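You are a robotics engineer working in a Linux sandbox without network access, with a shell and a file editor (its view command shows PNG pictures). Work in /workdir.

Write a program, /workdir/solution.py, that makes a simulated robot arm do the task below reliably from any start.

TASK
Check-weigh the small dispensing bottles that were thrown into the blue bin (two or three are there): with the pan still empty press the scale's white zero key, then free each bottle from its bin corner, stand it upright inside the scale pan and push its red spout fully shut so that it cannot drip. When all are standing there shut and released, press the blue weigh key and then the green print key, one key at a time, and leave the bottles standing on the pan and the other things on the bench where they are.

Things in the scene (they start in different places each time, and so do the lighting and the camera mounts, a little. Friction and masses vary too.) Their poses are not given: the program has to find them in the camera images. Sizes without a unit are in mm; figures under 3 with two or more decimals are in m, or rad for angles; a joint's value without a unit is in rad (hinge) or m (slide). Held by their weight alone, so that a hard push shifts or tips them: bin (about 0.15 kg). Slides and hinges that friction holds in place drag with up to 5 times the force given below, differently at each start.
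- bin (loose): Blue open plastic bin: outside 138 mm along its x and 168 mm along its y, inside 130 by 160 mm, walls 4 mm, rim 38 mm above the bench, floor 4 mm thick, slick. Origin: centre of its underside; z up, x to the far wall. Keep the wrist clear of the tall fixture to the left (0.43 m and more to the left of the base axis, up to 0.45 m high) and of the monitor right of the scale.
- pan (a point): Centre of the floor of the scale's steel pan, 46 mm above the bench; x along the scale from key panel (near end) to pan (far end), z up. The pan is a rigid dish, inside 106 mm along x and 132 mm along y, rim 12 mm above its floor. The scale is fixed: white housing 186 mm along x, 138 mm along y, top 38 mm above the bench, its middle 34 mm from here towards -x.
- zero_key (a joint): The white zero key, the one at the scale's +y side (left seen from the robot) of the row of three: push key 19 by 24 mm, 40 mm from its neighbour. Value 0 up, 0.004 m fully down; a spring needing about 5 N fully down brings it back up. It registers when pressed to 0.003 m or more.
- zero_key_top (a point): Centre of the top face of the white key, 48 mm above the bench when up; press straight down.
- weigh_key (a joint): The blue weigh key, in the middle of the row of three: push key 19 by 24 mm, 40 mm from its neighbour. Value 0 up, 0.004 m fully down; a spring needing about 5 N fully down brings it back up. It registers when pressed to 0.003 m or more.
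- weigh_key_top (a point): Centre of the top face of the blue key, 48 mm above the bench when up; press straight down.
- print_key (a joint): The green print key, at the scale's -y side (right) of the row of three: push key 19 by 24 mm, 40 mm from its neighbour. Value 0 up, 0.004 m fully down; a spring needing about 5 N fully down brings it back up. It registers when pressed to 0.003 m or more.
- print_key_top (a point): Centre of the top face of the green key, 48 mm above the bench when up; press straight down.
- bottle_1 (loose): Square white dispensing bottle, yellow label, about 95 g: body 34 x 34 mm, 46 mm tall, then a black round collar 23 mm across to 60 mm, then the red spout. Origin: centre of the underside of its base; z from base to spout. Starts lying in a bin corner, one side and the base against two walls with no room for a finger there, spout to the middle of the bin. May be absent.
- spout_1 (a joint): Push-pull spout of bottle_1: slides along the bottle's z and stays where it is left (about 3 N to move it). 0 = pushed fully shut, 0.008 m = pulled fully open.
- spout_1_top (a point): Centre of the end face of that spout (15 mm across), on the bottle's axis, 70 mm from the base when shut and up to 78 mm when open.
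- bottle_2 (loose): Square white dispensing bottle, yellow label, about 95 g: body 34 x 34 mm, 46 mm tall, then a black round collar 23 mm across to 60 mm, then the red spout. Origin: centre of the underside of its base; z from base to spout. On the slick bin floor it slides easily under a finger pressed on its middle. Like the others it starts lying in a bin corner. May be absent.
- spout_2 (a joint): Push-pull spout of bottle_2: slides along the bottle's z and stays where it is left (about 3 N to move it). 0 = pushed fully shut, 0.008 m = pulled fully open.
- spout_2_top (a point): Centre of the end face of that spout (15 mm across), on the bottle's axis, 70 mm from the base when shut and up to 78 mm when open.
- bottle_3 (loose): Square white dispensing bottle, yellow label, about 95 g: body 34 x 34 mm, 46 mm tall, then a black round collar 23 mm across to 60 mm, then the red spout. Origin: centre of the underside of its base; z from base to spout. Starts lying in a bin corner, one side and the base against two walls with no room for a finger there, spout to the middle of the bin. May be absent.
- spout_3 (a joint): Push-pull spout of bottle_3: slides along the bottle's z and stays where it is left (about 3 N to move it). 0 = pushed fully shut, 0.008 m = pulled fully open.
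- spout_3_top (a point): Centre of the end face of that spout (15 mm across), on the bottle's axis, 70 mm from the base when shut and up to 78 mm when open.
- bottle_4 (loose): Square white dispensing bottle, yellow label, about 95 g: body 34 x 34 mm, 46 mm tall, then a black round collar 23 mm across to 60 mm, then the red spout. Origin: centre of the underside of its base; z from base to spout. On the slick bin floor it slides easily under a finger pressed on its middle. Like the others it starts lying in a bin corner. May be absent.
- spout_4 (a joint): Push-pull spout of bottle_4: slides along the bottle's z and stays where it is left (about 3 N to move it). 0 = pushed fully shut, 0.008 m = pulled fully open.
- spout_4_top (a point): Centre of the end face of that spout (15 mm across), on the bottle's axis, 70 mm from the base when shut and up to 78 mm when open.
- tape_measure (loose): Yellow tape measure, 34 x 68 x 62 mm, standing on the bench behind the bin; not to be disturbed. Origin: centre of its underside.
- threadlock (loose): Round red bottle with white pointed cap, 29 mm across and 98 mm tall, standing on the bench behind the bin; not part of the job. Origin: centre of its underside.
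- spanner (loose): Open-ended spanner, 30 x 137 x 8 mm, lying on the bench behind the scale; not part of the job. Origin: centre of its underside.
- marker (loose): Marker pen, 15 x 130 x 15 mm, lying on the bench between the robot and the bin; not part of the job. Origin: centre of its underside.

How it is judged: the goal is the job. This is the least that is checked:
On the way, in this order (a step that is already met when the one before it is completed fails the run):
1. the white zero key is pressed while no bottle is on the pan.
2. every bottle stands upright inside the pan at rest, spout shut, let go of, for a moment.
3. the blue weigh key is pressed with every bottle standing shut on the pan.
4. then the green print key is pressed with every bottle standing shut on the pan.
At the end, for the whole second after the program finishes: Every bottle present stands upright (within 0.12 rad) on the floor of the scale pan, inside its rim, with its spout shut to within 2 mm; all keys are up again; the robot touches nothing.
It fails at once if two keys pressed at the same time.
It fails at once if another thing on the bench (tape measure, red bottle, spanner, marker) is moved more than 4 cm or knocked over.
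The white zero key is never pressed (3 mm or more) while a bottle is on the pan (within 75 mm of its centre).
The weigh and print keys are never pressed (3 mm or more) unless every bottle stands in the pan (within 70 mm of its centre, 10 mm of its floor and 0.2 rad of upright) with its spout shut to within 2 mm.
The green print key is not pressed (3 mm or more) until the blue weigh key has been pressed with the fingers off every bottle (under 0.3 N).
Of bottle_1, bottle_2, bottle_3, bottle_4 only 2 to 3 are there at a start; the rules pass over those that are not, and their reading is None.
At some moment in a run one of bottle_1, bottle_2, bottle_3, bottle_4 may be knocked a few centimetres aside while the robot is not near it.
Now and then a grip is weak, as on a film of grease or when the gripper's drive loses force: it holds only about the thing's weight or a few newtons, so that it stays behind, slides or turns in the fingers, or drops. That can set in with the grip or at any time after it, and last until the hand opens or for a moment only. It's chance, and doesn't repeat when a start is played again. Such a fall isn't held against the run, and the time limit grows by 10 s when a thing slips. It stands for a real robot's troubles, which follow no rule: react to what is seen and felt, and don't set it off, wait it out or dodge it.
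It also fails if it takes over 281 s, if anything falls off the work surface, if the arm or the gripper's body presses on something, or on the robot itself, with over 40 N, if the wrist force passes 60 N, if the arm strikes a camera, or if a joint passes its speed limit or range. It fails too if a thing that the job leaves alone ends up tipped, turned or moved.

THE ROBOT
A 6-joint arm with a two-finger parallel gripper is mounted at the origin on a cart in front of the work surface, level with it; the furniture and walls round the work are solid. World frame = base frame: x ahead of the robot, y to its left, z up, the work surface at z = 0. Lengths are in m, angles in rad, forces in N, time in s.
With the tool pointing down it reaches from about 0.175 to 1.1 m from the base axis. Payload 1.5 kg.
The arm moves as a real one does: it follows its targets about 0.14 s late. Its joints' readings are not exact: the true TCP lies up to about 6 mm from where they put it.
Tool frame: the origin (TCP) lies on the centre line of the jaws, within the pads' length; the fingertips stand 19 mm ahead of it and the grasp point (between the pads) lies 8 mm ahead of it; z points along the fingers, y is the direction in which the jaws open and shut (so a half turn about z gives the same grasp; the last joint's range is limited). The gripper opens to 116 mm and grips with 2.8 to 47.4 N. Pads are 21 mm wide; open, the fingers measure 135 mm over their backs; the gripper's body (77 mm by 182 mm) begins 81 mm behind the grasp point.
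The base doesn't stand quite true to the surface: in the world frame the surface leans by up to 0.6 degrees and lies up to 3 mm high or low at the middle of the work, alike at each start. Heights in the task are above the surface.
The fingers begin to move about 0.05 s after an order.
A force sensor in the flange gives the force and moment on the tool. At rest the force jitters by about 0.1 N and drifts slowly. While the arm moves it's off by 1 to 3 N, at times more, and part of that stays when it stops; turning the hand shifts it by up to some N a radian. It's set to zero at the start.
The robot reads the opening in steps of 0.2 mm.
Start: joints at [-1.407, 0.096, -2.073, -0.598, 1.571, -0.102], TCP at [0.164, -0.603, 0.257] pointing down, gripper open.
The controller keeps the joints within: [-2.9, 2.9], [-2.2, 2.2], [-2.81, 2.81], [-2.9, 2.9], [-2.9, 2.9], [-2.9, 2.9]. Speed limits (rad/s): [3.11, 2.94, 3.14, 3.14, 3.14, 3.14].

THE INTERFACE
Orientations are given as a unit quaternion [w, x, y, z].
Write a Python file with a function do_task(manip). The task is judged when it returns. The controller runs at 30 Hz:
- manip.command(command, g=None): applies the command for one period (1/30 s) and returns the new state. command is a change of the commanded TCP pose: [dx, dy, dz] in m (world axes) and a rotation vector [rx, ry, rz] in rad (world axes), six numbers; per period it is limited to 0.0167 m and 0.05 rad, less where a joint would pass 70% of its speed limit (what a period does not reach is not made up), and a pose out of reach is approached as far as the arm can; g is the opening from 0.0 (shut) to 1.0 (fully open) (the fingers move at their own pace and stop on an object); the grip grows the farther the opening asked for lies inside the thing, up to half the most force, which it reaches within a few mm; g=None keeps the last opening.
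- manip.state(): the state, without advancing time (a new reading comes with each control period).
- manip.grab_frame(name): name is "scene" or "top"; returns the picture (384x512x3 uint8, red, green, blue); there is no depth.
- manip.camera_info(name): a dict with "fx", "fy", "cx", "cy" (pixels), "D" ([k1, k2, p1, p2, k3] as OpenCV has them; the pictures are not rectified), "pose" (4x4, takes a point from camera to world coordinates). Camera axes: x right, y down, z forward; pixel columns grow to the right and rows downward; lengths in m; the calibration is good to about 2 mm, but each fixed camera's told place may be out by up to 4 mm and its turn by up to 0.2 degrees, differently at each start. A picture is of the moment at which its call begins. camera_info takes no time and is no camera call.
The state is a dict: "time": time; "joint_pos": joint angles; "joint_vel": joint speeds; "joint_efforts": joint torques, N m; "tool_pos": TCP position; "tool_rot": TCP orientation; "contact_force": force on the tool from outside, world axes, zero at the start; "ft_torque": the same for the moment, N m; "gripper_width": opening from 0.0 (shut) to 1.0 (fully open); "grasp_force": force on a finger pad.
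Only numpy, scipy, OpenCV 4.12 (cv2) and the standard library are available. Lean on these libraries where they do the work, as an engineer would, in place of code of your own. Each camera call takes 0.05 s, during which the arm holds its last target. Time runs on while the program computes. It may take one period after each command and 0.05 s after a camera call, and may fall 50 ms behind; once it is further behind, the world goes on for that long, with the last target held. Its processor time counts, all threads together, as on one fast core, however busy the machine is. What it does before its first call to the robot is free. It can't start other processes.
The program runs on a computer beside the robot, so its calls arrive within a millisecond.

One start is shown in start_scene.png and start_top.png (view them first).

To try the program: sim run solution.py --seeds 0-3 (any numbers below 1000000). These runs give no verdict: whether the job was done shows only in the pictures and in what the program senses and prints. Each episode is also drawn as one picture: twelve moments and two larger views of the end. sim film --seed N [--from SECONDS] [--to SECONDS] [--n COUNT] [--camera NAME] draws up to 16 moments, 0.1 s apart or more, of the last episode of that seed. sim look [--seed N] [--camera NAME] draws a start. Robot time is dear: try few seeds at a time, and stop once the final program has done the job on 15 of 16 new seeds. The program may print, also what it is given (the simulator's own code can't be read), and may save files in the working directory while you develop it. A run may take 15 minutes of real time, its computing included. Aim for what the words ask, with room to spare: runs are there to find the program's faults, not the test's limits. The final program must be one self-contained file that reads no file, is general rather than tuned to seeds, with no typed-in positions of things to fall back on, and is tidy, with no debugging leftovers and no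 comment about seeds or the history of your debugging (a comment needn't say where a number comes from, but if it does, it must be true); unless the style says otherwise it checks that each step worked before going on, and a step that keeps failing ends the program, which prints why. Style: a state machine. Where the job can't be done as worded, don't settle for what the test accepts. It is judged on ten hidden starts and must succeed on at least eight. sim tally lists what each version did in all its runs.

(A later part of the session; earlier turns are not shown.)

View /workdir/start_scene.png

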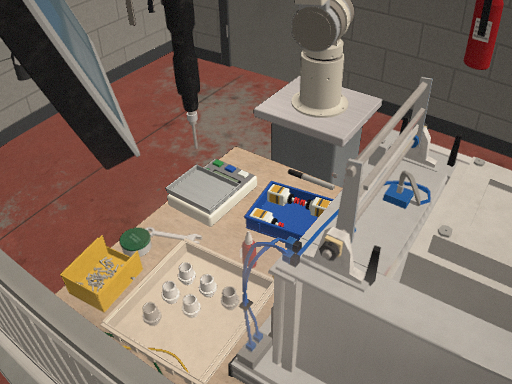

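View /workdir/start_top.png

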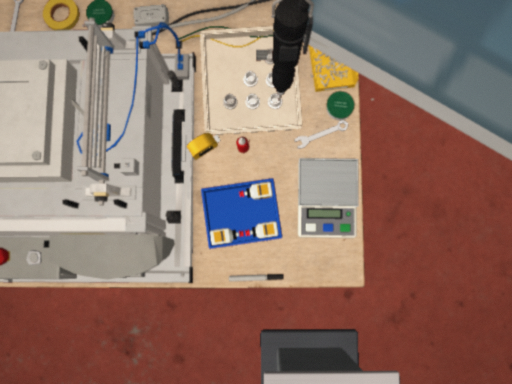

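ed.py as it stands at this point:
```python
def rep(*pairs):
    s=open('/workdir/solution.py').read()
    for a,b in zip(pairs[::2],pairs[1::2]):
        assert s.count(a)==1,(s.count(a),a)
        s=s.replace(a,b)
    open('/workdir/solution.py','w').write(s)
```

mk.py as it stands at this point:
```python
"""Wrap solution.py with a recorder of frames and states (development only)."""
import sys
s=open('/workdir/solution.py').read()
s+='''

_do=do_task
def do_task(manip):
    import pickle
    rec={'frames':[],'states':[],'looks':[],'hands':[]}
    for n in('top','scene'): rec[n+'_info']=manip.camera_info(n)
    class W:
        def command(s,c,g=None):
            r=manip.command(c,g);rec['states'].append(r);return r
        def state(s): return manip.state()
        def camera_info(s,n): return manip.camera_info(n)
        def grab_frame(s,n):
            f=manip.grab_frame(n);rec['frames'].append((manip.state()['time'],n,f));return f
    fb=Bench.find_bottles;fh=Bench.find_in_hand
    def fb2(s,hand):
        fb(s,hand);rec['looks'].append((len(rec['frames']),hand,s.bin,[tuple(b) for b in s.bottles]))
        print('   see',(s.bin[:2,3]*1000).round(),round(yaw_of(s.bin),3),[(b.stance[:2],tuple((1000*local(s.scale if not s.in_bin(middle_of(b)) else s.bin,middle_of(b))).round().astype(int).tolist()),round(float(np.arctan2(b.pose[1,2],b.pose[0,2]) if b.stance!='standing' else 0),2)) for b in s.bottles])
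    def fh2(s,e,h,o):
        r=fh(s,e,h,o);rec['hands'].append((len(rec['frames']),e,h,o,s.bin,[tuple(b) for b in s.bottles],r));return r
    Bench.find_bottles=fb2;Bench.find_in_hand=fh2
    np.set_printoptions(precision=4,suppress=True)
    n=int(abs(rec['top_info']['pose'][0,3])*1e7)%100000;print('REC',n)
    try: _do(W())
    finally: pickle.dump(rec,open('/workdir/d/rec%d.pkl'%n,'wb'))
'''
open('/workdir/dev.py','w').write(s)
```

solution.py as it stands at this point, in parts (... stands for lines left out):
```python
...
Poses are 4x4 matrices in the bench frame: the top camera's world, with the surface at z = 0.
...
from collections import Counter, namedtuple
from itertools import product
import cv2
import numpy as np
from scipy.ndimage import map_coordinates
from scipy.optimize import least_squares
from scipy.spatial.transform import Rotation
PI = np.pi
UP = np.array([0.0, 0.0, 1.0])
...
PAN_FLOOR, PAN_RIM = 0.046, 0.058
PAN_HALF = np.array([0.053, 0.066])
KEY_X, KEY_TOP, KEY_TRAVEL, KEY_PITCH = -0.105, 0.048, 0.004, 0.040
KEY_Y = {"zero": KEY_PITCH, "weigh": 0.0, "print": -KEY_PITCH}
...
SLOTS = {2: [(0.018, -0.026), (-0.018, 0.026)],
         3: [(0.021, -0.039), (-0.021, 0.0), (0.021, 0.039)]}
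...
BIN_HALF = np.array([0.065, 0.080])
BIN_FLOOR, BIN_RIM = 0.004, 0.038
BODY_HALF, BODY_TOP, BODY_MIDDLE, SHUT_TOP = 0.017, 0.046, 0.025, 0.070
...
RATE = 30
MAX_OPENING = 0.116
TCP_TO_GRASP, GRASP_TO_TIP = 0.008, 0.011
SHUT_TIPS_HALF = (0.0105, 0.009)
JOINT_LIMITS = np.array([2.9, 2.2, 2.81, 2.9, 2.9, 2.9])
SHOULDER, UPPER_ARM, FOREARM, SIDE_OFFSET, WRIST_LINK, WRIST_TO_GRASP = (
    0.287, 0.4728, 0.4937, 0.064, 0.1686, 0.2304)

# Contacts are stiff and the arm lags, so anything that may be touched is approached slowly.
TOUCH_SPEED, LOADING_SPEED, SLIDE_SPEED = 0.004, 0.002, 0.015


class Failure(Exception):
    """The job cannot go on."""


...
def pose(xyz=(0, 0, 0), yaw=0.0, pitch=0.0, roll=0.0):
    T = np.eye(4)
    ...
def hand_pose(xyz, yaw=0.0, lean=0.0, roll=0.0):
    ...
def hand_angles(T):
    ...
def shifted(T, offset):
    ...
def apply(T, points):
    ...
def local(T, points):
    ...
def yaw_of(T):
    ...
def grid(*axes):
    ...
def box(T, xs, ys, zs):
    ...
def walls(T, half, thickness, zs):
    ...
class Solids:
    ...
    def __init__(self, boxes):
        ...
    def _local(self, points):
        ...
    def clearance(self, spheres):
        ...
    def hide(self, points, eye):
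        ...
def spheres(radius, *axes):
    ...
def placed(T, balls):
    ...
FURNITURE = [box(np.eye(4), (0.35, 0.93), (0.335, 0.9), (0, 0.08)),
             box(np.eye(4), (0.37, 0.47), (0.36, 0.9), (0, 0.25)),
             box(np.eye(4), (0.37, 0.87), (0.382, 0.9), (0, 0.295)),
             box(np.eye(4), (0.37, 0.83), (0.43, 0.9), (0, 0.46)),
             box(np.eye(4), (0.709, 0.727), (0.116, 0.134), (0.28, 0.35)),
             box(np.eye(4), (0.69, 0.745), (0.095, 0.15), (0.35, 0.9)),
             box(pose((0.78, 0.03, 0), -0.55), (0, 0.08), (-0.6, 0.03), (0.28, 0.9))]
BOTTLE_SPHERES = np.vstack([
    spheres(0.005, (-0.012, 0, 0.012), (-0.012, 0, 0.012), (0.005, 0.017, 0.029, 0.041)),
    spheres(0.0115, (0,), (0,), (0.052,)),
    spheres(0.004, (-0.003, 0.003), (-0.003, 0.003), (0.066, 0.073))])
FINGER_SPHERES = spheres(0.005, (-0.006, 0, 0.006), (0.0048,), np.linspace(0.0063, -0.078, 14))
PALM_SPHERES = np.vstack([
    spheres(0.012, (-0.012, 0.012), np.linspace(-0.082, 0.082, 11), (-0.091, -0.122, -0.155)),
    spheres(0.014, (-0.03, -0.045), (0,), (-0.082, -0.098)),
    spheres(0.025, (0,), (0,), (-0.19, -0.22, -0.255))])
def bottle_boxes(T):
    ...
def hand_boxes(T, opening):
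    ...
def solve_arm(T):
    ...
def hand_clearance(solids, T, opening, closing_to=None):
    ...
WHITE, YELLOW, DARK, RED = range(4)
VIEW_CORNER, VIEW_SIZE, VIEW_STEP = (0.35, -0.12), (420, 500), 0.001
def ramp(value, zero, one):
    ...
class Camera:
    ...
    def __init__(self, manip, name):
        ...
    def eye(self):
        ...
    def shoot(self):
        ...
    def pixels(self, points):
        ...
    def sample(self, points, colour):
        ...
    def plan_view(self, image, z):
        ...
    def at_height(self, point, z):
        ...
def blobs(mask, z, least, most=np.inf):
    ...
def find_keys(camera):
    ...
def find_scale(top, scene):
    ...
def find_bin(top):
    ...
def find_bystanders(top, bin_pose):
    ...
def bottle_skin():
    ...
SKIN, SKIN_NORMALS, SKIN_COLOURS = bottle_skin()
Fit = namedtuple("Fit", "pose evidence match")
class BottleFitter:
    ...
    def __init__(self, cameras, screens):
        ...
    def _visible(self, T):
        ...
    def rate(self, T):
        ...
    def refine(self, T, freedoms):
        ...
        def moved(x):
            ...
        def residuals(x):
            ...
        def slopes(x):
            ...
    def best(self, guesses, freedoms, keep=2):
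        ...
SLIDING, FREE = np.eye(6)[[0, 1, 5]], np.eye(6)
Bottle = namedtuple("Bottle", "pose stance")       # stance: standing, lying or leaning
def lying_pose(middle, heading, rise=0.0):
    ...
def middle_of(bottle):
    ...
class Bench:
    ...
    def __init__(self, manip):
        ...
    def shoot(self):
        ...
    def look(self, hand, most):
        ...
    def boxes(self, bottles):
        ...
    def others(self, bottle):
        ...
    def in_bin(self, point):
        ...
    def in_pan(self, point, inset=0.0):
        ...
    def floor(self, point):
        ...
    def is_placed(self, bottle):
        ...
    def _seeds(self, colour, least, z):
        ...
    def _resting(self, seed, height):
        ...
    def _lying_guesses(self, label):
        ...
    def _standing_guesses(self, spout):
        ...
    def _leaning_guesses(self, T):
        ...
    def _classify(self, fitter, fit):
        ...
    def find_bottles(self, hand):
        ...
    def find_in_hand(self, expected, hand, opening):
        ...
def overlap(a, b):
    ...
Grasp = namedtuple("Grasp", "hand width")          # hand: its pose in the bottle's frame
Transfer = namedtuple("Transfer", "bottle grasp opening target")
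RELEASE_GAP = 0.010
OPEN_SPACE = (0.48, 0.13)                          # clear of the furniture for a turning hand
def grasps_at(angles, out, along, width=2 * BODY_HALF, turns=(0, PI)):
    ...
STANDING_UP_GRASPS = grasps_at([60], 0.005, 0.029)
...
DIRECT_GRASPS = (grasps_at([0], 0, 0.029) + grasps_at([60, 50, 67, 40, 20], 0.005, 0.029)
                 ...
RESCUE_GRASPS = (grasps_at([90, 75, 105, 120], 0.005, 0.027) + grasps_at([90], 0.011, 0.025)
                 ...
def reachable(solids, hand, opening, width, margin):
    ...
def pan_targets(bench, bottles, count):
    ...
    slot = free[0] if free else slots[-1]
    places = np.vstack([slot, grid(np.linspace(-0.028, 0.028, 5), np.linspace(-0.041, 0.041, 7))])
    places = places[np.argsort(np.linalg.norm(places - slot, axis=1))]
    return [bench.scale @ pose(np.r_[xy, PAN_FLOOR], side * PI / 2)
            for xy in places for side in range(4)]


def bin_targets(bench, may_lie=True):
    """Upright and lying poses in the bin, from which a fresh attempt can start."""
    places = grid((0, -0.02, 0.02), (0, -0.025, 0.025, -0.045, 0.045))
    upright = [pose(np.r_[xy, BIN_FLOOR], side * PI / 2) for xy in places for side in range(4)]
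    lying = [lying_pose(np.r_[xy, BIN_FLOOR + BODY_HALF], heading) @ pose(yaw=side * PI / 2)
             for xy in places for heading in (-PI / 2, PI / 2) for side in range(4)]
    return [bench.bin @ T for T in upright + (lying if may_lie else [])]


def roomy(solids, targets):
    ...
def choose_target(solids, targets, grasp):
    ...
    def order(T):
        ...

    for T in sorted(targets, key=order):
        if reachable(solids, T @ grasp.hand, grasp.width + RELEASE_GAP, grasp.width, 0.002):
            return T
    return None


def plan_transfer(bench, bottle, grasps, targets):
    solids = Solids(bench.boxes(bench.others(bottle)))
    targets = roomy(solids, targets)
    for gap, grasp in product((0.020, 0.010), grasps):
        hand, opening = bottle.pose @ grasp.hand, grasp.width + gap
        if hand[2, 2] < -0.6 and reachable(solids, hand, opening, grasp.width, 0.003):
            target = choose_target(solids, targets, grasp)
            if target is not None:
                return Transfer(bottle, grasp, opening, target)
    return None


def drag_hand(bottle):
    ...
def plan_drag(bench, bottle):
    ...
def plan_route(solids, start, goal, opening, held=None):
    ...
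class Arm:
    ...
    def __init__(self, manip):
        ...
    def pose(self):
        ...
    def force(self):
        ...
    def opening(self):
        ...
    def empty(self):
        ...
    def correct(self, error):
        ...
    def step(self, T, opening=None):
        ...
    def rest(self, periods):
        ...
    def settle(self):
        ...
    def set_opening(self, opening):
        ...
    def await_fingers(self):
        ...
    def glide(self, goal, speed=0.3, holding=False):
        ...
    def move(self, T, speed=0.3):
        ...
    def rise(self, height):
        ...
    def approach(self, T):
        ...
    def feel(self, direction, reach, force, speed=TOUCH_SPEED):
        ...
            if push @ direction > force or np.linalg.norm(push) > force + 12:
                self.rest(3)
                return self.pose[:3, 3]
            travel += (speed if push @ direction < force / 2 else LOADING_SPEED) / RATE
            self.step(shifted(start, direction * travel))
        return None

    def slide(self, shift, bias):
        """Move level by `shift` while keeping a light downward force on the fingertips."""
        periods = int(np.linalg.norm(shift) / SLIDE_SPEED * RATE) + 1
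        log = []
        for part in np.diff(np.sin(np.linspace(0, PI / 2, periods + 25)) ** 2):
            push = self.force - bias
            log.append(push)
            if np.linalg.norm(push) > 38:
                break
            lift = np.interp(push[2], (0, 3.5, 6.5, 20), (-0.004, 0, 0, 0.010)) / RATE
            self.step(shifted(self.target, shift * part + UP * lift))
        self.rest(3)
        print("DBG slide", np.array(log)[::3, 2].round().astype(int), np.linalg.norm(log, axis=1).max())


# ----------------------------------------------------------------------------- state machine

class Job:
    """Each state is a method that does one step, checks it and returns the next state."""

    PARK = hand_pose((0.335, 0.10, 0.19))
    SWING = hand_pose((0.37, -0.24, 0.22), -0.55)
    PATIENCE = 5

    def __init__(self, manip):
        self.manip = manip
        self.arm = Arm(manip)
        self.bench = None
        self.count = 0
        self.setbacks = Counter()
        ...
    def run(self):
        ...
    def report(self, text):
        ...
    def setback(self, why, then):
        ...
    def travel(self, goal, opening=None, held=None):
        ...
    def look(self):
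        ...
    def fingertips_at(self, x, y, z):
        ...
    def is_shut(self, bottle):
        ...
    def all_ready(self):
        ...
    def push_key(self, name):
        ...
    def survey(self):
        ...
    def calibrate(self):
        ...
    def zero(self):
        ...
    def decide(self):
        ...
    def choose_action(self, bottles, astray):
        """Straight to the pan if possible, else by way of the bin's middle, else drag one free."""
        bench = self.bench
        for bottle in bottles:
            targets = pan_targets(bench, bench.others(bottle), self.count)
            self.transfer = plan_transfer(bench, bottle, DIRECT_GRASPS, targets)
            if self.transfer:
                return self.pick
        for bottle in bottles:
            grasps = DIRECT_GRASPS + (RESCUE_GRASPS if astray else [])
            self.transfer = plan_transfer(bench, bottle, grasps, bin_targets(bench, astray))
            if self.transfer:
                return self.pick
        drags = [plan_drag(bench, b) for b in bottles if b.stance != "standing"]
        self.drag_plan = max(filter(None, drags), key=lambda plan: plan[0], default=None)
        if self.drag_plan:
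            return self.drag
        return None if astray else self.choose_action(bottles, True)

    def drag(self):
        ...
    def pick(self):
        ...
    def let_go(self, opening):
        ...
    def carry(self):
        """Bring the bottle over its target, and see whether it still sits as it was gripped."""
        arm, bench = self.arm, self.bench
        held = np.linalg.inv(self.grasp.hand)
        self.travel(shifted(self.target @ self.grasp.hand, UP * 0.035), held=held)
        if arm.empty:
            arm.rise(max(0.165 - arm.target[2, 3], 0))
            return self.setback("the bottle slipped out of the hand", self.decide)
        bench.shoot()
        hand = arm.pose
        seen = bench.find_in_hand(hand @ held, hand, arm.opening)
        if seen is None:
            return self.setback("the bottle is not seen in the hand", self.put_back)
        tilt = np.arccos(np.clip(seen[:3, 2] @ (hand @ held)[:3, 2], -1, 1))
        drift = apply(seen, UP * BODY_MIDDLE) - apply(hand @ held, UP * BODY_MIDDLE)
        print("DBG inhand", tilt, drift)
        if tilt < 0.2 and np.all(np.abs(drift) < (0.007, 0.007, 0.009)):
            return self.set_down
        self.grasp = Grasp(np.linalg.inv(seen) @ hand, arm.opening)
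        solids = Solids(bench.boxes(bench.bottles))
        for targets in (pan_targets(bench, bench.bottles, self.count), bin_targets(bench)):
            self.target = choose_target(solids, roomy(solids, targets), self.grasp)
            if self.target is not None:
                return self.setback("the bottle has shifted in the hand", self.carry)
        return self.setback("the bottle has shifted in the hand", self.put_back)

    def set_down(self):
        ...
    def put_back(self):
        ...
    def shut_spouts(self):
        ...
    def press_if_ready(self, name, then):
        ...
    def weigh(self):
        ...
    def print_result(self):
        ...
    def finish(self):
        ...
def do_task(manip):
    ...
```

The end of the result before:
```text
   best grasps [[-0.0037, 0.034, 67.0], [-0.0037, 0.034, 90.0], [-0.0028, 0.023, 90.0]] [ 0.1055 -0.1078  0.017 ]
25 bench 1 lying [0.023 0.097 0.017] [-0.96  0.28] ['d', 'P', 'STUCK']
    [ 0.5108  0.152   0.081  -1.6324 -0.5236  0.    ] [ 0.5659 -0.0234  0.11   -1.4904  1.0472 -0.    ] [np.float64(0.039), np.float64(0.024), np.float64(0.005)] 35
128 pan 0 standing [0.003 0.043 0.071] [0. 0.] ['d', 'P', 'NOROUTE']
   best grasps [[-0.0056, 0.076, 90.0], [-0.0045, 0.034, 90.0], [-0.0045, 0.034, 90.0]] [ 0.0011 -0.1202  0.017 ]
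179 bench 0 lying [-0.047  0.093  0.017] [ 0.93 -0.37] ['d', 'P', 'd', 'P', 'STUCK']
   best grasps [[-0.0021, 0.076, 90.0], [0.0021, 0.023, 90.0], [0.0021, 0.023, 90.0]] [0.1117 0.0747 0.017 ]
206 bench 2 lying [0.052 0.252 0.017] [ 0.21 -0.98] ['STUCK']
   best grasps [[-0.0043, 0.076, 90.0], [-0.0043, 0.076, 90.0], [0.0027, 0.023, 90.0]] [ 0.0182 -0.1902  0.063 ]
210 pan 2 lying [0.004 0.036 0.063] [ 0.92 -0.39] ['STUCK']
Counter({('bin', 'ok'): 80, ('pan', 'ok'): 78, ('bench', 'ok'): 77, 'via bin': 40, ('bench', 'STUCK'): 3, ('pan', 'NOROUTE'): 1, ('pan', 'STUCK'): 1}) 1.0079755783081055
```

```bash
cd /workdir; python3 mk.py; sim run dev.py --seeds 3-6 | grep -v -E "decide|DBG key|DBG grip"; sim tally | tail -2
```

```text
seed 3: ran (139.0 s, 3.07 s of it while the program computed)
  peaks (forces smoothed over 0.04 s; joint_speed as a share of its limit): {'wrist_N': 22.25, 'joint_speed': 0.53}
  printed:
    REC 72961
       0.0 s  survey
       see [508. 197.] -0.087 [('ly', (-47, -54, 21), 1.49), ('ly', (48, -54, 21), 1.5)]
       0.7 s  2 bottles
       2.6 s  calibrate
    DBG error [0.0028 0.0019 0.0037]
      21.0 s  zero
       see [508. 197.] -0.087 [('ly', (-47, -54, 21), 1.49), ('ly', (48, -54, 21), 1.5)]
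      29.0 s  drag
    DBG drag z -0.0010446925232787951 [0.03   0.0013 0.    ]
    DBG slide [ 6  7  7  8 11 12 11 11  3  5  5  5  6  6  6  6  6  6  6  6  7  7  7  7
      6  7  7  7  6] 11.798192662825855
       see [508. 197.] -0.087 [('ly', (-44, 0, 21), 1.38), ('ly', (48, -54, 21), 1.5)]
      40.4 s  drag
    DBG drag z -0.0007254429934530765 [ 0.0293 -0.0065  0.    ]
    DBG slide [ 6  6  7  8 10 11 11 11  8  5  6  6  5  6  6  6  6  6  6  6  7  6  7  6
      6  7  7  6] 11.331281819184492
       see [508. 197.] -0.087 [('ly', (-20, -2, 21), 1.38), ('ly', (48, -54, 21), 1.5)]
      51.1 s  pick
      58.9 s  carry
    DBG inhand 0.01748609583316331 [ 0.0011 -0.0047  0.0029]
      64.8 s  set_down
    DBG setdown True -0.0020495860895725776
       see [508. 197.] -0.087 [('st', (18, -30, 71), 0.0), ('ly', (48, -54, 21), 1.5)]
      75.1 s  drag
    DBG drag z -1.3907593391565554e-05 [-0.0352  0.0078  0.    ]
    DBG slide [ 5  6  6  5  6  7  9 12 16 12 10  9  8  8  9  9  7  7  7  7  7  7  7  7
      7  6  6  6  6  6  6  6  6] 16.60743097402434
       see [508. 197.] -0.087 [('ly', (11, -50, 21), 1.49), ('st', (18, -30, 71), 0.0)]
      86.5 s  pick
      94.0 s  carry
    DBG inhand 0.0012080876201433237 [ 0.0006 -0.0015  0.0026]
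      99.5 s  set_down
    DBG setdown True -0.0018275017145028966
       see [508. 197.] -0.087 [('st', (-18, 24, 71), 0.0), ('st', (18, -30, 71), 0.0)]
     109.4 s  shut_spouts
    DBG spout 0.00013287345029822095 -0.017737765893891685 0.02407003954304094
    DBG spout 0.0007012066422714125 0.0183793350579526 -0.030254032667110645
     123.1 s  weigh
       see [508. 197.] -0.086 [('st', (-18, 25, 71), 0.0), ('st', (19, -30, 71), 0.0)]
     130.1 s  print_result
       see [508. 197.] -0.086 [('st', (-18, 25, 71), 0.0), ('st', (19, -30, 71), 0.0)]
     135.7 s  finish
       see [508. 197.] -0.087 [('st', (-18, 25, 71), 0.0), ('st', (19, -30, 71), 0.0)]
     137.6 s  done
seed 4: ran (127.61 s, 2.91 s of it while the program computed)
  peaks (forces smoothed over 0.04 s; joint_speed as a share of its limit): {'wrist_N': 21.79, 'joint_speed': 0.52}
  printed:
    REC 88947
       0.0 s  survey
       see [552. 224.] -0.13 [('ly', (-47, -53, 21), 1.46), ('ly', (48, -53, 21), 1.48)]
       0.8 s  2 bottles
       2.7 s  calibrate
    DBG error [ 0.0064 -0.0042  0.0035]
      20.8 s  zero
       see [552. 223.] -0.13 [('ly', (-47, -53, 21), 1.46), ('ly', (48, -53, 21), 1.47)]
      28.6 s  drag
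    DBG drag z -0.00029695665440515606 [0.03 0.   0.  ]
    DBG slide [ 5  6  6  8 10 12 12 12  4  6  5  5  6  6  5  6  6  6  6  6  6  6  6  6
      6  7  7  7  6] 12.292475053674593
       see [552. 223.] -0.131 [('ly', (-23, -47, 21), 1.46), ('ly', (48, -53, 21), 1.47)]
      39.4 s  pick
      46.9 s  carry
    DBG inhand 0.023246727768393708 [-0.0002  0.0005 -0.0005]
      52.5 s  set_down
    DBG setdown True -4.7337965334195986e-05
       see [552. 223.] -0.13 [('ly', (48, -53, 21), 1.47), ('st', (19, -26, 71), 0.0)]
      62.2 s  drag
    DBG drag z 0.000719804859668792 [-0.0357  0.0047  0.    ]
    DBG slide [ 5  6  5  5  5  5  8 11 16 13 11  9  9  9  9  8  8  7  7  7  6  7  7  6
      6  6  6  6  6  6  6  6  6] 16.130518964372996
       see [552. 223.] -0.13 [('ly', (12, -53, 21), 1.46), ('st', (19, -26, 71), 0.0)]
      73.3 s  pick
      80.8 s  carry
    DBG inhand 0.10524056368516224 [-0.    -0.004  0.002]
      86.2 s  set_down
    DBG setdown True 0.00015419301334806956
       see [552. 224.] -0.13 [('st', (18, -26, 71), 0.0), ('st', (-17, 26, 71), 0.0)]
      95.4 s  shut_spouts
    DBG spout 0.0007145229144703835 0.018499056666731094 -0.026236952909501832
    DBG spout 0.0005599470126200212 -0.01727481631254014 0.025691514547163948
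     111.6 s  weigh
       see [552. 223.] -0.131 [('st', (-17, 26, 71), 0.0), ('st', (18, -26, 71), 0.0)]
     118.5 s  print_result
       see [552. 223.] -0.131 [('st', (-17, 26, 71), 0.0), ('st', (18, -26, 71), 0.0)]
     124.0 s  finish
       see [552. 223.] -0.131 [('st', (-17, 26, 71), 0.0), ('st', (18, -26, 71), 0.0)]
     126.1 s  done
seed 5: ran (165.54 s, 4.88 s of it while the program computed)
  peaks (forces smoothed over 0.04 s; joint_speed as a share of its limit): {'wrist_N': 22.1, 'joint_speed': 0.52}
  printed:
    REC 14968
       0.0 s  survey
       see [543. 232.] -0.068 [('ly', (-47, -54, 21), 1.52), ('ly', (47, 55, 21), -1.64), ('ly', (-47, 54, 21), -1.64)]
       0.9 s  3 bottles
       2.7 s  calibrate
    DBG error [ 0.0036 -0.0019  0.0031]
      20.6 s  zero
       see [543. 232.] -0.068 [('ly', (-47, -54, 21), 1.52), ('ly', (47, 55, 21), -1.64), ('ly', (-47, 54, 21), -1.64)]
      28.5 s  drag
    DBG drag z 5.13877913019406e-05 [ 0.0359 -0.0024  0.    ]
    DBG slide [ 5  6  6  7 10 11 11 12  4  5  5  4  5  4  4  2  2  2  2  3  4  5  5  5
      5  5  5  5  5  5  5  5  5] 11.895763123326217
       see [543. 232.] -0.067 [('ly', (-12, -54, 21), 1.51), ('ly', (47, 55, 21), -1.64), ('ly', (-47, 54, 21), -1.64)]
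      39.8 s  pick
      47.3 s  carry
    DBG inhand 0.06802645914558185 [-0.0005 -0.0024  0.0028]
      53.0 s  set_down
    DBG setdown True -0.0009549274039945266
       see [543. 232.] -0.068 [('st', (30, -47, 71), 0.0), ('ly', (47, 55, 21), -1.64), ('ly', (-47, 54, 21), -1.65)]
      63.4 s  drag
    DBG drag z 0.0006509693043724382 [ 0.0294 -0.0059  0.    ]
    DBG slide [ 5  6  6  7  9 11 11 11  6  4  4  4  4  3  3  3  3  4  3  4  4  4  5  5
      5  5  5  5  5] 11.76582503384962
       see [544. 233.] -0.08 [('st', (30, -47, 71), 0.0), ('ly', (47, 55, 21), -1.64), ('ly', (-21, 49, 21), -1.65)]
      74.2 s  pick
      81.6 s  carry
    DBG inhand 0.03621695135955605 [ 0.0004 -0.0001 -0.0019]
      84.5 s  set_down
    DBG setdown True 0.0016811235439413846
       see [544. 233.] -0.079 [('st', (-20, -1, 71), 0.0), ('st', (30, -47, 71), 0.0), ('ly', (47, 55, 21), -1.64)]
      93.7 s  drag
    DBG drag z 0.0016667776852990548 [-0.036  -0.0019  0.    ]
    DBG slide [ 5  5  6  6  5  5  9 12 16 13 11 10  9  9  8  8  8  7  7  7  7  7  6  6
      6  6  6  6  6  6  6  6  6] 16.228564477037736
       see [536. 230.] -0.029 [('st', (-20, -1, 71), 0.0), ('st', (30, -47, 71), 0.0), ('ly', (22, 52, 21), -1.66)]
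     105.0 s  pick
     112.3 s  carry
    DBG inhand 0.0612899410504146 [ 0.0006 -0.0033 -0.0015]
     115.8 s  set_down
    DBG setdown True 0.0017663705000638547
       see [536. 230.] -0.029 [('st', (22, 38, 71), 0.0), ('st', (30, -47, 71), 0.0), ('st', (-21, -2, 71), 0.0)]
     125.0 s  shut_spouts
    DBG spout 0.0005920416683614649 0.021692435240639702 0.038287345703688754
    DBG spout 0.0004351977161363707 0.03046480812055742 -0.046790410693700796
    DBG spout -4.469718042732218e-05 -0.021039480842976598 -0.001506865658915514
     149.8 s  weigh
       see [536. 230.] -0.029 [('st', (23, 38, 71), 0.0), ('st', (31, -47, 71), 0.0), ('st', (-20, -1, 71), 0.0)]
     156.8 s  print_result
       see [536. 230.] -0.029 [('st', (23, 38, 71), 0.0), ('st', (31, -47, 71), 0.0), ('st', (-20, -2, 71), 0.0)]
     162.2 s  finish
       see [536. 230.] -0.029 [('st', (23, 38, 71), 0.0), ('st', (31, -47, 71), 0.0), ('st', (-20, -1, 71), 0.0)]
     164.1 s  done
seed 6: ran (176.79 s, 4.89 s of it while the program computed)
  peaks (forces smoothed over 0.04 s; joint_speed as a share of its limit): {'wrist_N': 22.87, 'joint_speed': 0.51}
  printed:
    REC 2921
       0.0 s  survey
       see [478. 210.] -0.057 [('ly', (48, -54, 21), 1.53), ('ly', (48, 54, 21), -1.62), ('ly', (-48, 54, 21), -1.64)]
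       0.8 s  3 bottles
       2.7 s  calibrate
    DBG error [ 0.003  -0.0012  0.0032]
      20.4 s  zero
       see [478. 211.] -0.049 [('ly', (48, -54, 21), 1.53), ('ly', (48, 55, 21), -1.61), ('ly', (-47, 55, 21), -1.64)]
      28.4 s  drag
    DBG drag z 0.0001854693418329445 [-0.036   0.0018  0.    ]
    DBG slide [ 5  6  6  5  5  5  9 11 16 12 10  8  9  9  8  8  7  7  6  7  7  6  6  6
      6  6  6  6  6  6  6  6  6] 15.762979473485412
       see [478. 211.] -0.049 [('ly', (11, -55, 21), 1.53), ('ly', (48, 55, 21), -1.61), ('ly', (-47, 54, 21), -1.64)]
      39.8 s  pick
      47.2 s  carry
    DBG inhand 0.06161318900214441 [ 0.0005 -0.0033  0.0026]
      52.7 s  set_down
    DBG setdown True -0.0018636816618557844
       see [478. 211.] -0.049 [('st', (22, -40, 71), 0.0), ('ly', (48, 55, 21), -1.61), ('ly', (-47, 55, 21), -1.64)]
      63.4 s  drag
    DBG drag z -0.0002546050823525811 [ 0.0295 -0.0054  0.    ]
    DBG slide [ 6  6  7  8  9 11 11 11 11  5  6  5  5  5  5  5  5  5  6  6  6  6  6  6
      6  6  6  6  6] 11.129958299461196
       see [478. 211.] -0.058 [('st', (22, -40, 71), 0.0), ('ly', (-25, 52, 21), -1.63), ('ly', (48, 55, 21), -1.61)]
      74.3 s  pick
      81.6 s  carry
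      83.8 s  setback: the bottle slipped out of the hand
       see [478. 211.] -0.058 [('st', (22, -40, 71), 0.0), ('ly', (-25, 49, 21), -1.65), ('ly', (48, 55, 21), -1.61)]
      86.5 s  pick
      93.7 s  carry
    DBG inhand 0.0014369698282136081 [ 0.0004 -0.0024 -0.0021]
      97.1 s  set_down
    DBG setdown True 0.001963191926596261
       see [478. 211.] -0.058 [('st', (-21, -3, 71), 0.0), ('st', (22, -40, 71), 0.0), ('ly', (48, 55, 21), -1.61)]
     106.4 s  drag
    DBG drag z 0.0007699342716439572 [-0.0359 -0.0026  0.    ]
    DBG slide [ 6  6  6  5  5  5  8 11 14 13 10  9  9  9  9  8  8  7  7  6  6  7  6  6
      6  6  6  6  6  6  6  6  6] 14.748862654535358
       see [472. 209.] -0.009 [('st', (-21, -3, 71), 0.0), ('st', (22, -40, 71), 0.0), ('ly', (22, 51, 21), -1.64)]
     117.7 s  pick
     125.0 s  carry
    DBG inhand 0.07562180288543892 [ 0.     -0.0049 -0.001 ]
     128.4 s  set_down
    DBG setdown True 0.002484199984020982
       see [472. 209.] -0.009 [('st', (21, 36, 71), 0.0), ('st', (22, -40, 71), 0.0), ('st', (-22, -3, 71), 0.0)]
     137.3 s  shut_spouts
    DBG spout 0.0006120482343349165 0.020945884488741632 0.036485208358683525
    DBG spout 0.0003150834218296761 0.02220055050413659 -0.04035838429268482
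    DBG spout 9.07858420010621e-05 -0.021502313270214405 -0.003090710245533996
     160.8 s  weigh
       see [472. 209.] -0.011 [('st', (23, -40, 71), 0.0), ('st', (22, 37, 71), 0.0), ('st', (-21, -3, 71), 0.0)]
     167.9 s  print_result
       see [472. 209.] -0.011 [('st', (23, -40, 71), 0.0), ('st', (22, 37, 71), 0.0), ('st', (-21, -3, 71), 0.0)]
     173.4 s  finish
       see [472. 209.] -0.009 [('st', (23, -40, 71), 0.0), ('st', (22, 37, 71), 0.0), ('st', (-21, -3, 71), 0.0)]
     175.3 s  done
seed 3 drawn, picture: /workdir/pics/film_22_3.png
seed 4 drawn, picture: /workdir/pics/film_22_4.png
seed 5 drawn, picture: /workdir/pics/film_22_5.png
seed 6 drawn, picture: /workdir/pics/film_22_6.png
4 run
version 8, dev.py: 4 runs, on seeds 3-6; peak wrist force 23 N, highest fall 0 mm, largest shift of a thing to be left alone 7 mm
The program as it stands hasn't run.
```

```bash
cd /workdir; cat solution.py > probe4.py; cat >> probe4.py <<'E'

def do_task(manip):
    np.set_printoptions(precision=1,suppress=True,linewidth=220)
    j=Job(manip);j.survey();a=j.arm;a.correct(np.array([.0006,-.0018,.0033]))
    b=max(j.bench.bottles,key=lambda b:b.pose[1,3]);h=drag_hand(b)
    j.travel(shifted(h,UP*.025),0.)
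    for sg,pre,lo,hi in((-1,.001,2.5,4.5),(1,.0005,2.5,4.5),(-1,.002,2.5,4.5),(1,.001,2.5,4.5),(-1,.0015,2,3.5)):
        a.approach(shifted(h,UP*.005));bias=a.rest(3);p=a.feel(-UP,.012,2.5);z0=a.target[2,3];zc=a.pose[2,3]
        shift=np.array([sg*.034,0,0]);L=[]
        for i,part in enumerate(np.diff(np.sin(np.linspace(0,PI/2,95))**2)):
            push=a.force-bias;dz=a.pose[2,3]-zc
            lift=np.interp(push[2],(0,lo,hi,20),(-.002,0,0,.010))/RATE-max(dz-.0002,0)*3/RATE
            if 8<=i<20: lift=max(lift,pre/12)
            a.step(shifted(a.target,shift*part+UP*lift));L.append([push[2],push[0],dz*1e3,(a.target[2,3]-z0)*1e3,(a.pose[0,3]-p[0])*1e3])
        print(sg,pre,lo,hi,'lead',round((zc-z0)*1e3,2));print(np.array(L)[::4].T)
        a.rest(3);a.rise(.025);h=shifted(h,shift)
        j.travel(j.PARK);j.look();print(j.bench.bin[:2,3]*1e3,round(yaw_of(j.bench.bin),3),[local(j.bench.bin,middle_of(x))*1e3 for x in j.bench.bottles])
        b=max(j.bench.bottles,key=lambda b:b.pose[1,3]);h=drag_hand(b);j.travel(shifted(h,UP*.025),0.)
E
sim run probe4.py --seeds 0
```

```text
seed 0: ran (61.64 s, 0.97 s of it while the program computed)
  peaks (forces smoothed over 0.04 s; joint_speed as a share of its limit): {'wrist_N': 14.62, 'joint_speed': 0.37}
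  printed:
       0.6 s  2 bottles
    -1 0.001 2.5 4.5 lead 1.54
    [[  4.3   5.6   5.7   5.1   5.    5.1   6.    6.1   5.3   5.2   4.7   3.5   1.6   0.    0.4  -0.1  -0.    0.2   0.7   1.5   2.8   3.4   4.1   4.7]
     [ -0.7  -1.   -0.9  -1.   -1.   -0.8   1.6   1.1   0.8   1.    1.3   0.9   0.6   0.1   0.4  -0.    0.6  -0.2   0.3   0.7   1.    0.7   1.2   1.3]
     [  0.   -0.   -0.   -0.   -0.   -0.   -0.   -0.   -0.1  -0.1  -0.1  -0.1  -0.1  -0.1  -0.    0.1  -0.   -0.2  -0.2  -0.3  -0.3  -0.3  -0.4  -0.4]
     [  0.    0.1   0.2   0.6   0.9   1.2   1.2   1.4   1.5   1.5   1.6   1.6   1.5   1.3   1.1   0.8   0.6   0.3   0.1  -0.1  -0.1  -0.1  -0.1  -0.1]
     [  0.    0.1   0.1   0.1   0.1   0.1  -0.3  -1.9  -4.   -6.1  -8.8 -13.  -16.6 -19.2 -21.4 -23.2 -25.2 -27.1 -28.6 -30.  -31.2 -32.3 -33.1 -33.6]]
    [498.3 233.3] -0.011 [array([ 47.7, -54.6,  21. ]), array([20.5, 53.2, 21. ])]
    1 0.0005 2.5 4.5 lead 1.72
    [[ 4.8  5.7  5.9  5.9  8.9 14.5 10.2  5.7  4.2  0.7 -0.3 -0.4 -0.   1.2  1.9  4.   4.5  5.2  4.8  4.8  5.2  5.3  5.3  5.2]
     [-0.4 -1.  -0.8 -0.7 -1.1 -2.2 -1.2 -0.9 -1.  -0.5  0.1  0.2 -0.3 -0.6 -0.7 -1.  -1.3 -1.3 -1.  -1.5 -1.  -1.3 -1.4 -1.6]
     [ 0.  -0.   0.   0.  -0.  -0.1 -0.   0.   0.   0.1  0.4  0.6  0.5  0.2  0.2  0.2  0.2  0.2  0.3  0.3  0.3  0.3  0.3  0.3]
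     [ 0.   0.1  0.2  0.4  0.6  1.4  2.2  2.3  2.3  2.2  1.9  1.5  1.1  0.8  0.7  0.7  0.7  0.7  0.8  0.8  0.8  0.8  0.9  0.9]
     [ 0.   0.   0.   0.   0.1  0.1  0.3  1.1  2.7  5.6  9.1 12.1 14.7 17.2 19.7 22.  24.1 26.1 27.9 29.4 30.8 31.9 32.7 33.2]]
    [503.  236.4] -0.054 [array([ 48.2, -54.4,  21. ]), array([35.8, 52.9, 21. ])]
    -1 0.002 2.5 4.5 lead 1.83
    [[  5.3   6.    5.7   6.    7.1  11.5   7.8   6.7   6.    6.5   5.8   5.1   5.    1.8  -0.2  -0.2  -0.3  -0.    0.1  -0.    0.3   1.3   1.8   2.8]
     [ -1.1  -1.4  -1.   -1.    1.2   1.9   1.4   1.4   1.8   1.5   1.6   1.4   1.4   0.7   0.2   0.3   0.1   0.    0.1   0.2   0.5   0.3   0.9   1.1]
     [  0.    0.   -0.   -0.   -0.   -0.1  -0.   -0.   -0.1  -0.1  -0.1  -0.1  -0.1  -0.1  -0.    0.9   1.5   1.1   0.4  -0.1  -0.3  -0.3  -0.3  -0.3]
     [  0.    0.1   0.4   1.1   1.7   2.4   2.7   2.9   3.1   3.3   3.4   3.4   3.5   3.5   3.2   2.9   2.1   1.4   1.    0.7   0.4   0.3   0.2   0.2]
     [  0.    0.1   0.    0.1  -0.1  -0.6  -2.4  -4.5  -6.6  -8.7 -11.  -13.3 -15.7 -18.9 -22.6 -24.2 -25.8 -27.7 -29.4 -31.  -32.1 -33.  -33.7 -34.1]]
    [503.  236.4] -0.054 [array([ 48.1, -54.4,  21. ]), array([13. , 50.8, 21. ])]
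    1 0.001 2.5 4.5 lead 1.71
    [[ 5.6  6.   5.9  5.8  6.1  5.7  4.1  3.9  1.9  1.4  1.7  1.6  2.1  2.7  3.   3.6  4.3  4.7  5.   5.3  5.4  5.1  5.3  5.4]
     [-1.  -1.  -1.3 -1.1 -1.2 -1.  -0.8 -0.7 -0.1 -0.3 -0.7 -0.8 -0.5 -0.5 -1.  -1.2 -1.3 -1.3 -1.4 -1.1 -1.2 -1.2 -1.2 -1. ]
     [ 0.  -0.  -0.  -0.  -0.  -0.   0.   0.   0.1  0.1  0.2  0.2  0.2  0.2  0.2  0.3  0.3  0.3  0.3  0.3  0.3  0.4  0.4  0.4]
     [ 0.   0.1  0.3  0.6  1.   1.3  1.4  1.4  1.4  1.3  1.2  1.1  1.   1.   0.9  0.9  0.9  0.9  0.9  0.9  0.9  0.9  0.9  0.9]
     [ 0.   0.1  0.1  0.1  0.1  0.1  1.   2.6  4.6  7.3 10.  12.6 15.1 17.4 19.7 21.9 24.1 26.  27.9 29.5 30.8 31.9 32.8 33.3]]
    [502.9 236.5] -0.056 [array([ 48.3, -54.4,  21. ]), array([45.6, 52.8, 21. ])]
    -1 0.0015 2 3.5 lead 1.67
    [[  4.6   5.4   5.3   5.3   5.6   7.8   6.3   6.1   6.    5.3   4.7   0.8   0.   -0.4  -0.1  -0.3  -0.2  -0.    0.8   1.6   2.3   3.1   3.6   4.2]
     [ -1.   -0.9  -0.9  -1.2  -1.    1.4   2.    1.5   1.5   1.    1.8   0.4  -0.5   0.1   0.1  -0.2   0.1   0.5   0.7   0.6   0.9   0.8   1.    1.1]
     [  0.   -0.   -0.   -0.   -0.   -0.   -0.   -0.   -0.1  -0.1  -0.1  -0.1   0.1   1.    1.1   0.7   0.1  -0.2  -0.2  -0.3  -0.3  -0.3  -0.3  -0.4]
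     [  0.    0.2   0.4   0.9   1.4   1.9   2.2   2.4   2.6   2.8   2.9   2.8   2.6   2.1   1.5   1.    0.7   0.4   0.2   0.1   0.1   0.1   0.1   0.1]
     [  0.    0.    0.    0.    0.   -0.4  -1.6  -3.6  -5.7  -7.9 -10.5 -14.5 -17.7 -19.3 -21.3 -23.5 -25.5 -27.4 -28.9 -30.3 -31.6 -32.7 -33.5 -34. ]]
    [503.  236.6] -0.053 [array([ 48.1, -54.5,  21. ]), array([-31. ,  50.2,  21. ])]
seed 0 drawn, picture: /workdir/pics/film_23_0.png
1 run
```

```bash
cd /workdir; python3 - <<'E'
from ed import rep
s=open('solution.py').read()
a=s.index("    def slide(self");b=s.index("# ----------------------------------------------------------------------------- state machine")
s=s[:a]+'''    def slide(self, shift, bias):
        """Move level with a light downward force, until `shift` has been covered in contact."""
        length = np.linalg.norm(shift)
        direction, start = shift / length, self.pose[:3, 3]
        before, covered, log = start, 0.0, []
        for period in range(10 * RATE):
            push, now = self.force - bias, self.pose[:3, 3]
            log.append(push)
            if push[2] > 1.0:
                covered += (now - before) @ direction
            before = now
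            if (covered > length - 0.002 or (now - start) @ direction > length + 0.008
                    or np.linalg.norm(push) > 30):
                break
            lift = np.interp(push[2], (0, 2.5, 4.5, 20), (-0.003, 0, 0, 0.010))
            lift -= 3.0 * max(now[2] - start[2] - 0.0004, 0)
            if 8 <= period < 20:                   # the arm dips as it sets off
                lift = max(lift, 0.0025)
            speed = SLIDE_SPEED * min(period / 40, 1)
            self.step(shifted(self.target, (direction * speed + UP * lift) / RATE))
        self.rest(4)
        print("DBG slide", np.array(log)[::4, 2].round().astype(int), round(covered, 4))


'''+s[b:]
open('solution.py','w').write(s)
rep("0.004, 0.002, 0.015","0.004, 0.002, 0.016",
"    for gap, grasp in product((0.020, 0.010), grasps):","    for (gap, margin), grasp in product(((0.020, 0.003), (0.010, least)), grasps):",
"grasp.width, 0.003):","grasp.width, margin):",
"def plan_transfer(bench, bottle, grasps, targets):",'def plan_transfer(bench, bottle, grasps, targets, least=0.003):\n    """The first grasp with room round it (at the `least`) that suits one of the targets."""',
"""            grasps = DIRECT_GRASPS + (RESCUE_GRASPS if astray else [])
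            self.transfer = plan_transfer(bench, bottle, grasps, bin_targets(bench, astray))
""","""            if astray:
                self.transfer = plan_transfer(bench, bottle, DIRECT_GRASPS + RESCUE_GRASPS,
                                              bin_targets(bench, True), 0.001)
            else:
                self.transfer = plan_transfer(bench, bottle, DIRECT_GRASPS, bin_targets(bench, False))
""","may_lie=True","may_lie",
"bin_targets(bench)):","bin_targets(bench, True)):")
s=open('mk.py').read()
s=s.replace("            r=manip.command(c,g)","""            st=manip.state()
            if FAULT:
                k,y,w,dur=FAULT[n%len(FAULT)]
                hold=st['grasp_force']>10 and st['gripper_width']>.2
                if hold and not F['h']:F['k']+=1
                F['h']=hold
                if F['t'] is None and hold and F['k']==k and st['tool_pos'][1]<y and st['tool_pos'][2]>.09:
                    F['t']=st['time'];print('INJECT',round(st['time'],1),k,y,w,st['tool_pos']);g=w/.116
                elif F['t'] and F['t']>0 and st['time']>F['t']+dur and g is None: g=0.;F['t']=-1
            r=manip.command(c,g)""").replace("    class W:","    F=dict(k=0,h=False,t=None)\n    class W:")
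s=s.replace("open('/workdir/dev.py'","s+='\\nFAULT=%s\\n'%(sys.argv[1] if len(sys.argv)>1 else None)\nopen('/workdir/dev.py'")
open('mk.py','w').write(s)
E
python3 -c "print([n%7 for n in (51425,74072,17893,72961,88947,14968,2921,86580,18412,70742)])"
# seeds 7,8,9,3 -> indices 4,2,0,0
python3 mk.py "[(2,.07,.04,.3),0,(1,.125,.04,.3),0,(3,.075,.04,.3),0,0]"; sim run dev.py --seeds 7-9 | grep -v -E "decide|DBG key|DBG grip|DBG drag"; sim tally | tail -2
```

```text
[3, 5, 1, 0, 5, 2, 2, 4, 2, 0]
seed 7: ran (183.57 s, 4.6 s of it while the program computed)
  peaks (forces smoothed over 0.04 s; joint_speed as a share of its limit): {'wrist_N': 22.16, 'joint_speed': 0.51}
  printed:
    REC 86580
       0.0 s  survey
       see [524. 202.] -0.05 [('ly', (-47, -54, 21), 1.51), ('ly', (-47, 54, 21), -1.63), ('ly', (49, 54, 21), -1.63)]
       0.8 s  3 bottles
       2.6 s  calibrate
    DBG error [ 0.0042 -0.0009  0.0032]
      20.6 s  zero
       see [524. 202.] -0.05 [('ly', (-47, -54, 21), 1.51), ('ly', (-47, 54, 21), -1.63), ('ly', (49, 54, 21), -1.63)]
      28.4 s  drag
    DBG slide [6 6 7 6 6 6 7 6 7 6 5 5 5 5 5 5 5 5 5 5 4 5 5 5 5] 0.0344
       see [524. 202.] -0.049 [('ly', (-8, -53, 21), 1.52), ('ly', (-47, 52, 21), -1.64), ('ly', (49, 54, 21), -1.63)]
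      40.0 s  pick
      47.5 s  carry
    DBG inhand 0.029520571490881276 [0.0006 0.0002 0.0023]
      53.2 s  set_down
    DBG setdown True -0.001832250128985427
       see [524. 202.] -0.048 [('ly', (-47, 52, 21), -1.64), ('ly', (49, 54, 21), -1.62), ('st', (22, -41, 71), 0.0)]
      64.0 s  drag
    DBG slide [5 6 6 6 6 6 6 4 4 1 1 1 2 3 4 4 5 5 5 5 5 5] 0.0282
       see [524. 202.] -0.048 [('ly', (-13, 52, 21), -1.65), ('ly', (49, 54, 21), -1.62), ('st', (22, -41, 71), 0.0)]
      74.8 s  pick
      82.1 s  carry
    DBG inhand 0.0077063527872646195 [ 0.0014 -0.0019 -0.0021]
      85.5 s  set_down
    DBG setdown True 0.0016425438826030841
       see [524. 202.] -0.049 [('ly', (49, 54, 21), -1.63), ('st', (-21, -2, 71), 0.0), ('st', (22, -41, 71), 0.0)]
      95.0 s  drag
    DBG slide [ 4  5  5  6  5  6  7  9  8  7  6  6  5  5  5  4  2 -1 -1 -1 -1  0  0  1
      3  4  4] 0.0295
       see [524. 202.] -0.048 [('ly', (12, 48, 21), -1.64), ('st', (-21, -2, 71), 0.0), ('st', (22, -41, 71), 0.0)]
     106.4 s  pick
     113.8 s  carry
    INJECT 116.2 3 0.075 0.04 [0.5667 0.075  0.1489]
     118.2 s  setback: the bottle slipped out of the hand
       see [524. 200.] -0.056 [('ly', (20, 25, 21), -1.77), ('st', (-21, -2, 71), 0.0), ('st', (22, -41, 71), 0.0)]
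     122.2 s  pick
     129.4 s  carry
    DBG inhand 0.010011335637921965 [ 0.0008 -0.0018 -0.0011]
     132.9 s  set_down
    DBG setdown True 0.0023495127778868224
       see [524. 200.] -0.057 [('st', (22, -41, 71), 0.0), ('st', (20, 36, 71), 0.0), ('st', (-21, -2, 71), 0.0)]
     141.9 s  shut_spouts
    DBG spout 0.0008676734212252624 0.022151907220061173 -0.04056116362883758
    DBG spout 0.0009223213383250939 0.020122951023483136 0.03644664095111211
    DBG spout 0.0004083032227880923 -0.020985525988105554 -0.0024739801755379854
     167.5 s  weigh
       see [524. 200.] -0.057 [('st', (20, 37, 71), 0.0), ('st', (22, -40, 71), 0.0), ('st', (-21, -2, 71), 0.0)]
     174.5 s  print_result
       see [524. 200.] -0.056 [('st', (20, 37, 71), 0.0), ('st', (22, -40, 71), 0.0), ('st', (-21, -2, 71), 0.0)]
     180.1 s  finish
       see [524. 200.] -0.057 [('st', (20, 37, 71), 0.0), ('st', (22, -40, 71), 0.0), ('st', (-21, -2, 71), 0.0)]
     182.1 s  done
seed 8: ran (166.33 s, 3.67 s of it while the program computed)
  peaks (forces smoothed over 0.04 s; joint_speed as a share of its limit): {'wrist_N': 22.0, 'joint_speed': 0.53}
  printed:
    REC 18412
       0.0 s  survey
       see [502. 237.] 0.085 [('ly', (-46, -55, 21), 1.68), ('ly', (47, 54, 21), -1.47)]
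       0.7 s  2 bottles
       2.5 s  calibrate
    DBG error [0.0036 0.0014 0.0038]
      21.1 s  zero
       see [502. 238.] 0.086 [('ly', (-37, -3, 21), 1.69), ('ly', (47, 54, 21), -1.47)]
      29.3 s  drag
    DBG slide [5 6 6 6 6 5 9 9 8 7 6 6 5 5 4 1 0 0 0 0 0 1 2 3 3] 0.0238
       see [502. 238.] 0.086 [('ly', (-37, -3, 21), 1.7), ('ly', (18, 49, 21), -1.48)]
      40.9 s  pick
      48.5 s  carry
    INJECT 50.1 1 0.125 0.04 [0.5707 0.1239 0.1278]
      52.3 s  setback: the bottle slipped out of the hand
       see [502. 238.] 0.085 [('ly', (-37, -3, 21), 1.7), ('ly', (34, 195, 17), -1.83)]
      56.4 s  pick
      68.7 s  carry
    DBG inhand 0.017936513241708415 [-0.001   0.0007 -0.0007]
      71.3 s  set_down
    DBG setdown True -0.0012703868976004437
       see [502. 238.] 0.086 [('ly', (20, 1, 21), -1.49), ('ly', (-37, -3, 21), 1.71)]
      79.7 s  pick
      87.1 s  carry
    DBG inhand 0.016693990888902346 [ 0.0015 -0.0013 -0.0005]
      90.0 s  set_down
    DBG setdown True 0.0008150572951634155
       see [502. 238.] 0.086 [('ly', (-37, -3, 21), 1.7), ('st', (18, -28, 71), 0.0)]
      99.7 s  drag
    DBG slide [6 6 6 6 6 5 5 5 5 5 5 5 5 5 8 6 5 5 5 5 4 0 0 0 0 2 3 3 4 4] 0.0392
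       see [502. 238.] 0.085 [('ly', (-13, -38, 21), 1.7), ('st', (18, -28, 71), 0.0)]
     112.2 s  pick
     119.5 s  carry
    DBG inhand 0.012424404943248287 [ 0.0015 -0.002   0.0019]
     124.7 s  set_down
    DBG setdown True -0.0014335088573182025
       see [502. 237.] 0.086 [('st', (-17, 24, 71), 0.0), ('st', (18, -28, 71), 0.0)]
     134.3 s  shut_spouts
    DBG spout 0.0005361827411310971 -0.016656775006586907 0.02399018269043318
    DBG spout 0.0006898810835354596 0.018342592321228052 -0.027753871565262284
     150.3 s  weigh
       see [502. 237.] 0.086 [('st', (-17, 24, 71), 0.0), ('st', (19, -28, 71), 0.0)]
     157.3 s  print_result
       see [502. 238.] 0.086 [('st', (-17, 24, 71), 0.0), ('st', (19, -28, 71), 0.0)]
     162.8 s  finish
       see [502. 238.] 0.086 [('st', (-17, 24, 71), 0.0), ('st', (19, -28, 71), 0.0)]
     164.8 s  done
seed 9: ran (166.7 s, 4.1 s of it while the program computed)
  peaks (forces smoothed over 0.04 s; joint_speed as a share of its limit): {'wrist_N': 22.25, 'joint_speed': 0.51}
  printed:
    REC 70742
       0.0 s  survey
       see [495. 209.] 0.019 [('ly', (48, -54, 21), 1.59), ('ly', (-47, 55, 21), -1.56), ('ly', (48, 54, 21), -1.56)]
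       0.8 s  3 bottles
       2.6 s  calibrate
    DBG error [-0.001  -0.0013  0.0036]
      19.2 s  zero
       see [495. 210.] 0.015 [('ly', (48, -55, 21), 1.59), ('ly', (-47, 54, 21), -1.56), ('ly', (48, 54, 21), -1.56)]
      27.3 s  drag
    DBG slide [ 6  6  6  6  7  9 12  9  7  7  7  7  6  6  5  1  0 -1  0 -1  0  0  1  2
      4  5  5] 0.0291
       see [495. 210.] 0.016 [('ly', (12, -55, 21), 1.58), ('ly', (-47, 54, 21), -1.56), ('ly', (48, 54, 21), -1.56)]
      39.4 s  pick
      46.8 s  carry
    DBG inhand 0.06122928360339952 [0.0008 0.0016 0.    ]
      52.2 s  set_down
    DBG setdown True -0.0007702819049808657
       see [495. 210.] 0.016 [('st', (21, -40, 71), 0.0), ('ly', (-48, 55, 21), -1.57), ('ly', (48, 54, 21), -1.56)]
      62.6 s  drag
    DBG slide [ 6  6  6  6  6  6  8  8  7  7  6  5  5  5  5  3  0  0  0 -1  0 -1  1  2
      3] 0.0253
       see [496. 210.] 0.016 [('st', (21, -40, 71), 0.0), ('ly', (-48, 55, 21), -1.59), ('ly', (17, 49, 21), -1.57)]
      74.1 s  pick
      81.5 s  carry
    DBG inhand 9.669442267710886e-05 [-0.0003 -0.0043  0.0005]
      85.0 s  set_down
    DBG setdown True 0.00015636701407775733
       see [496. 210.] 0.016 [('st', (21, -40, 71), 0.0), ('st', (-22, -5, 71), 0.0), ('ly', (-48, 55, 21), -1.59)]
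      94.5 s  drag
    DBG slide [6 7 7 7 6 7 6 6 6 6 5 5 5 4 1 0 0 1 1 4 6 5 5 5 5 5 5 5] 0.0317
       see [497. 210.] 0.008 [('st', (21, -40, 71), 0.0), ('st', (-22, -5, 71), 0.0), ('ly', (-12, 49, 21), -1.57)]
     106.4 s  pick
     113.8 s  carry
    DBG inhand 0.07618399940438828 [-0.0003 -0.0044  0.0005]
     116.2 s  set_down
    DBG setdown False -0.00504735116336516
       see [497. 210.] 0.008 [('st', (20, 36, 71), 0.0), ('st', (21, -40, 71), 0.0), ('st', (-22, -6, 71), 0.0)]
     128.2 s  shut_spouts
    DBG spout 0.0008289966515495073 0.019721720775614463 0.03631514029814193
    DBG spout 0.0004812058475142378 0.02128988910564446 -0.03955644951220114
    DBG spout 0.0003548649199903442 -0.022108601175860953 -0.005663663407939679
     150.8 s  weigh
       see [497. 210.] 0.008 [('st', (20, 37, 71), 0.0), ('st', (21, -39, 71), 0.0), ('st', (-21, -5, 71), 0.0)]
     157.7 s  print_result
       see [497. 210.] 0.008 [('st', (20, 37, 71), 0.0), ('st', (21, -39, 71), 0.0), ('st', (-21, -5, 71), 0.0)]
     163.3 s  finish
       see [497. 210.] 0.008 [('st', (20, 37, 71), 0.0), ('st', (21, -39, 71), 0.0), ('st', (-21, -5, 71), 0.0)]
     165.3 s  done
seed 7 drawn, picture: /workdir/pics/film_26_7.png
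seed 8 drawn, picture: /workdir/pics/film_26_8.png
seed 9 drawn, picture: /workdir/pics/film_26_9.png
3 run
version 10, dev.py: 3 runs, on seeds 7-9; peak wrist force 22 N, highest fall 42 mm, largest shift of a thing to be left alone 2 mm
The program as it stands hasn't run.
```

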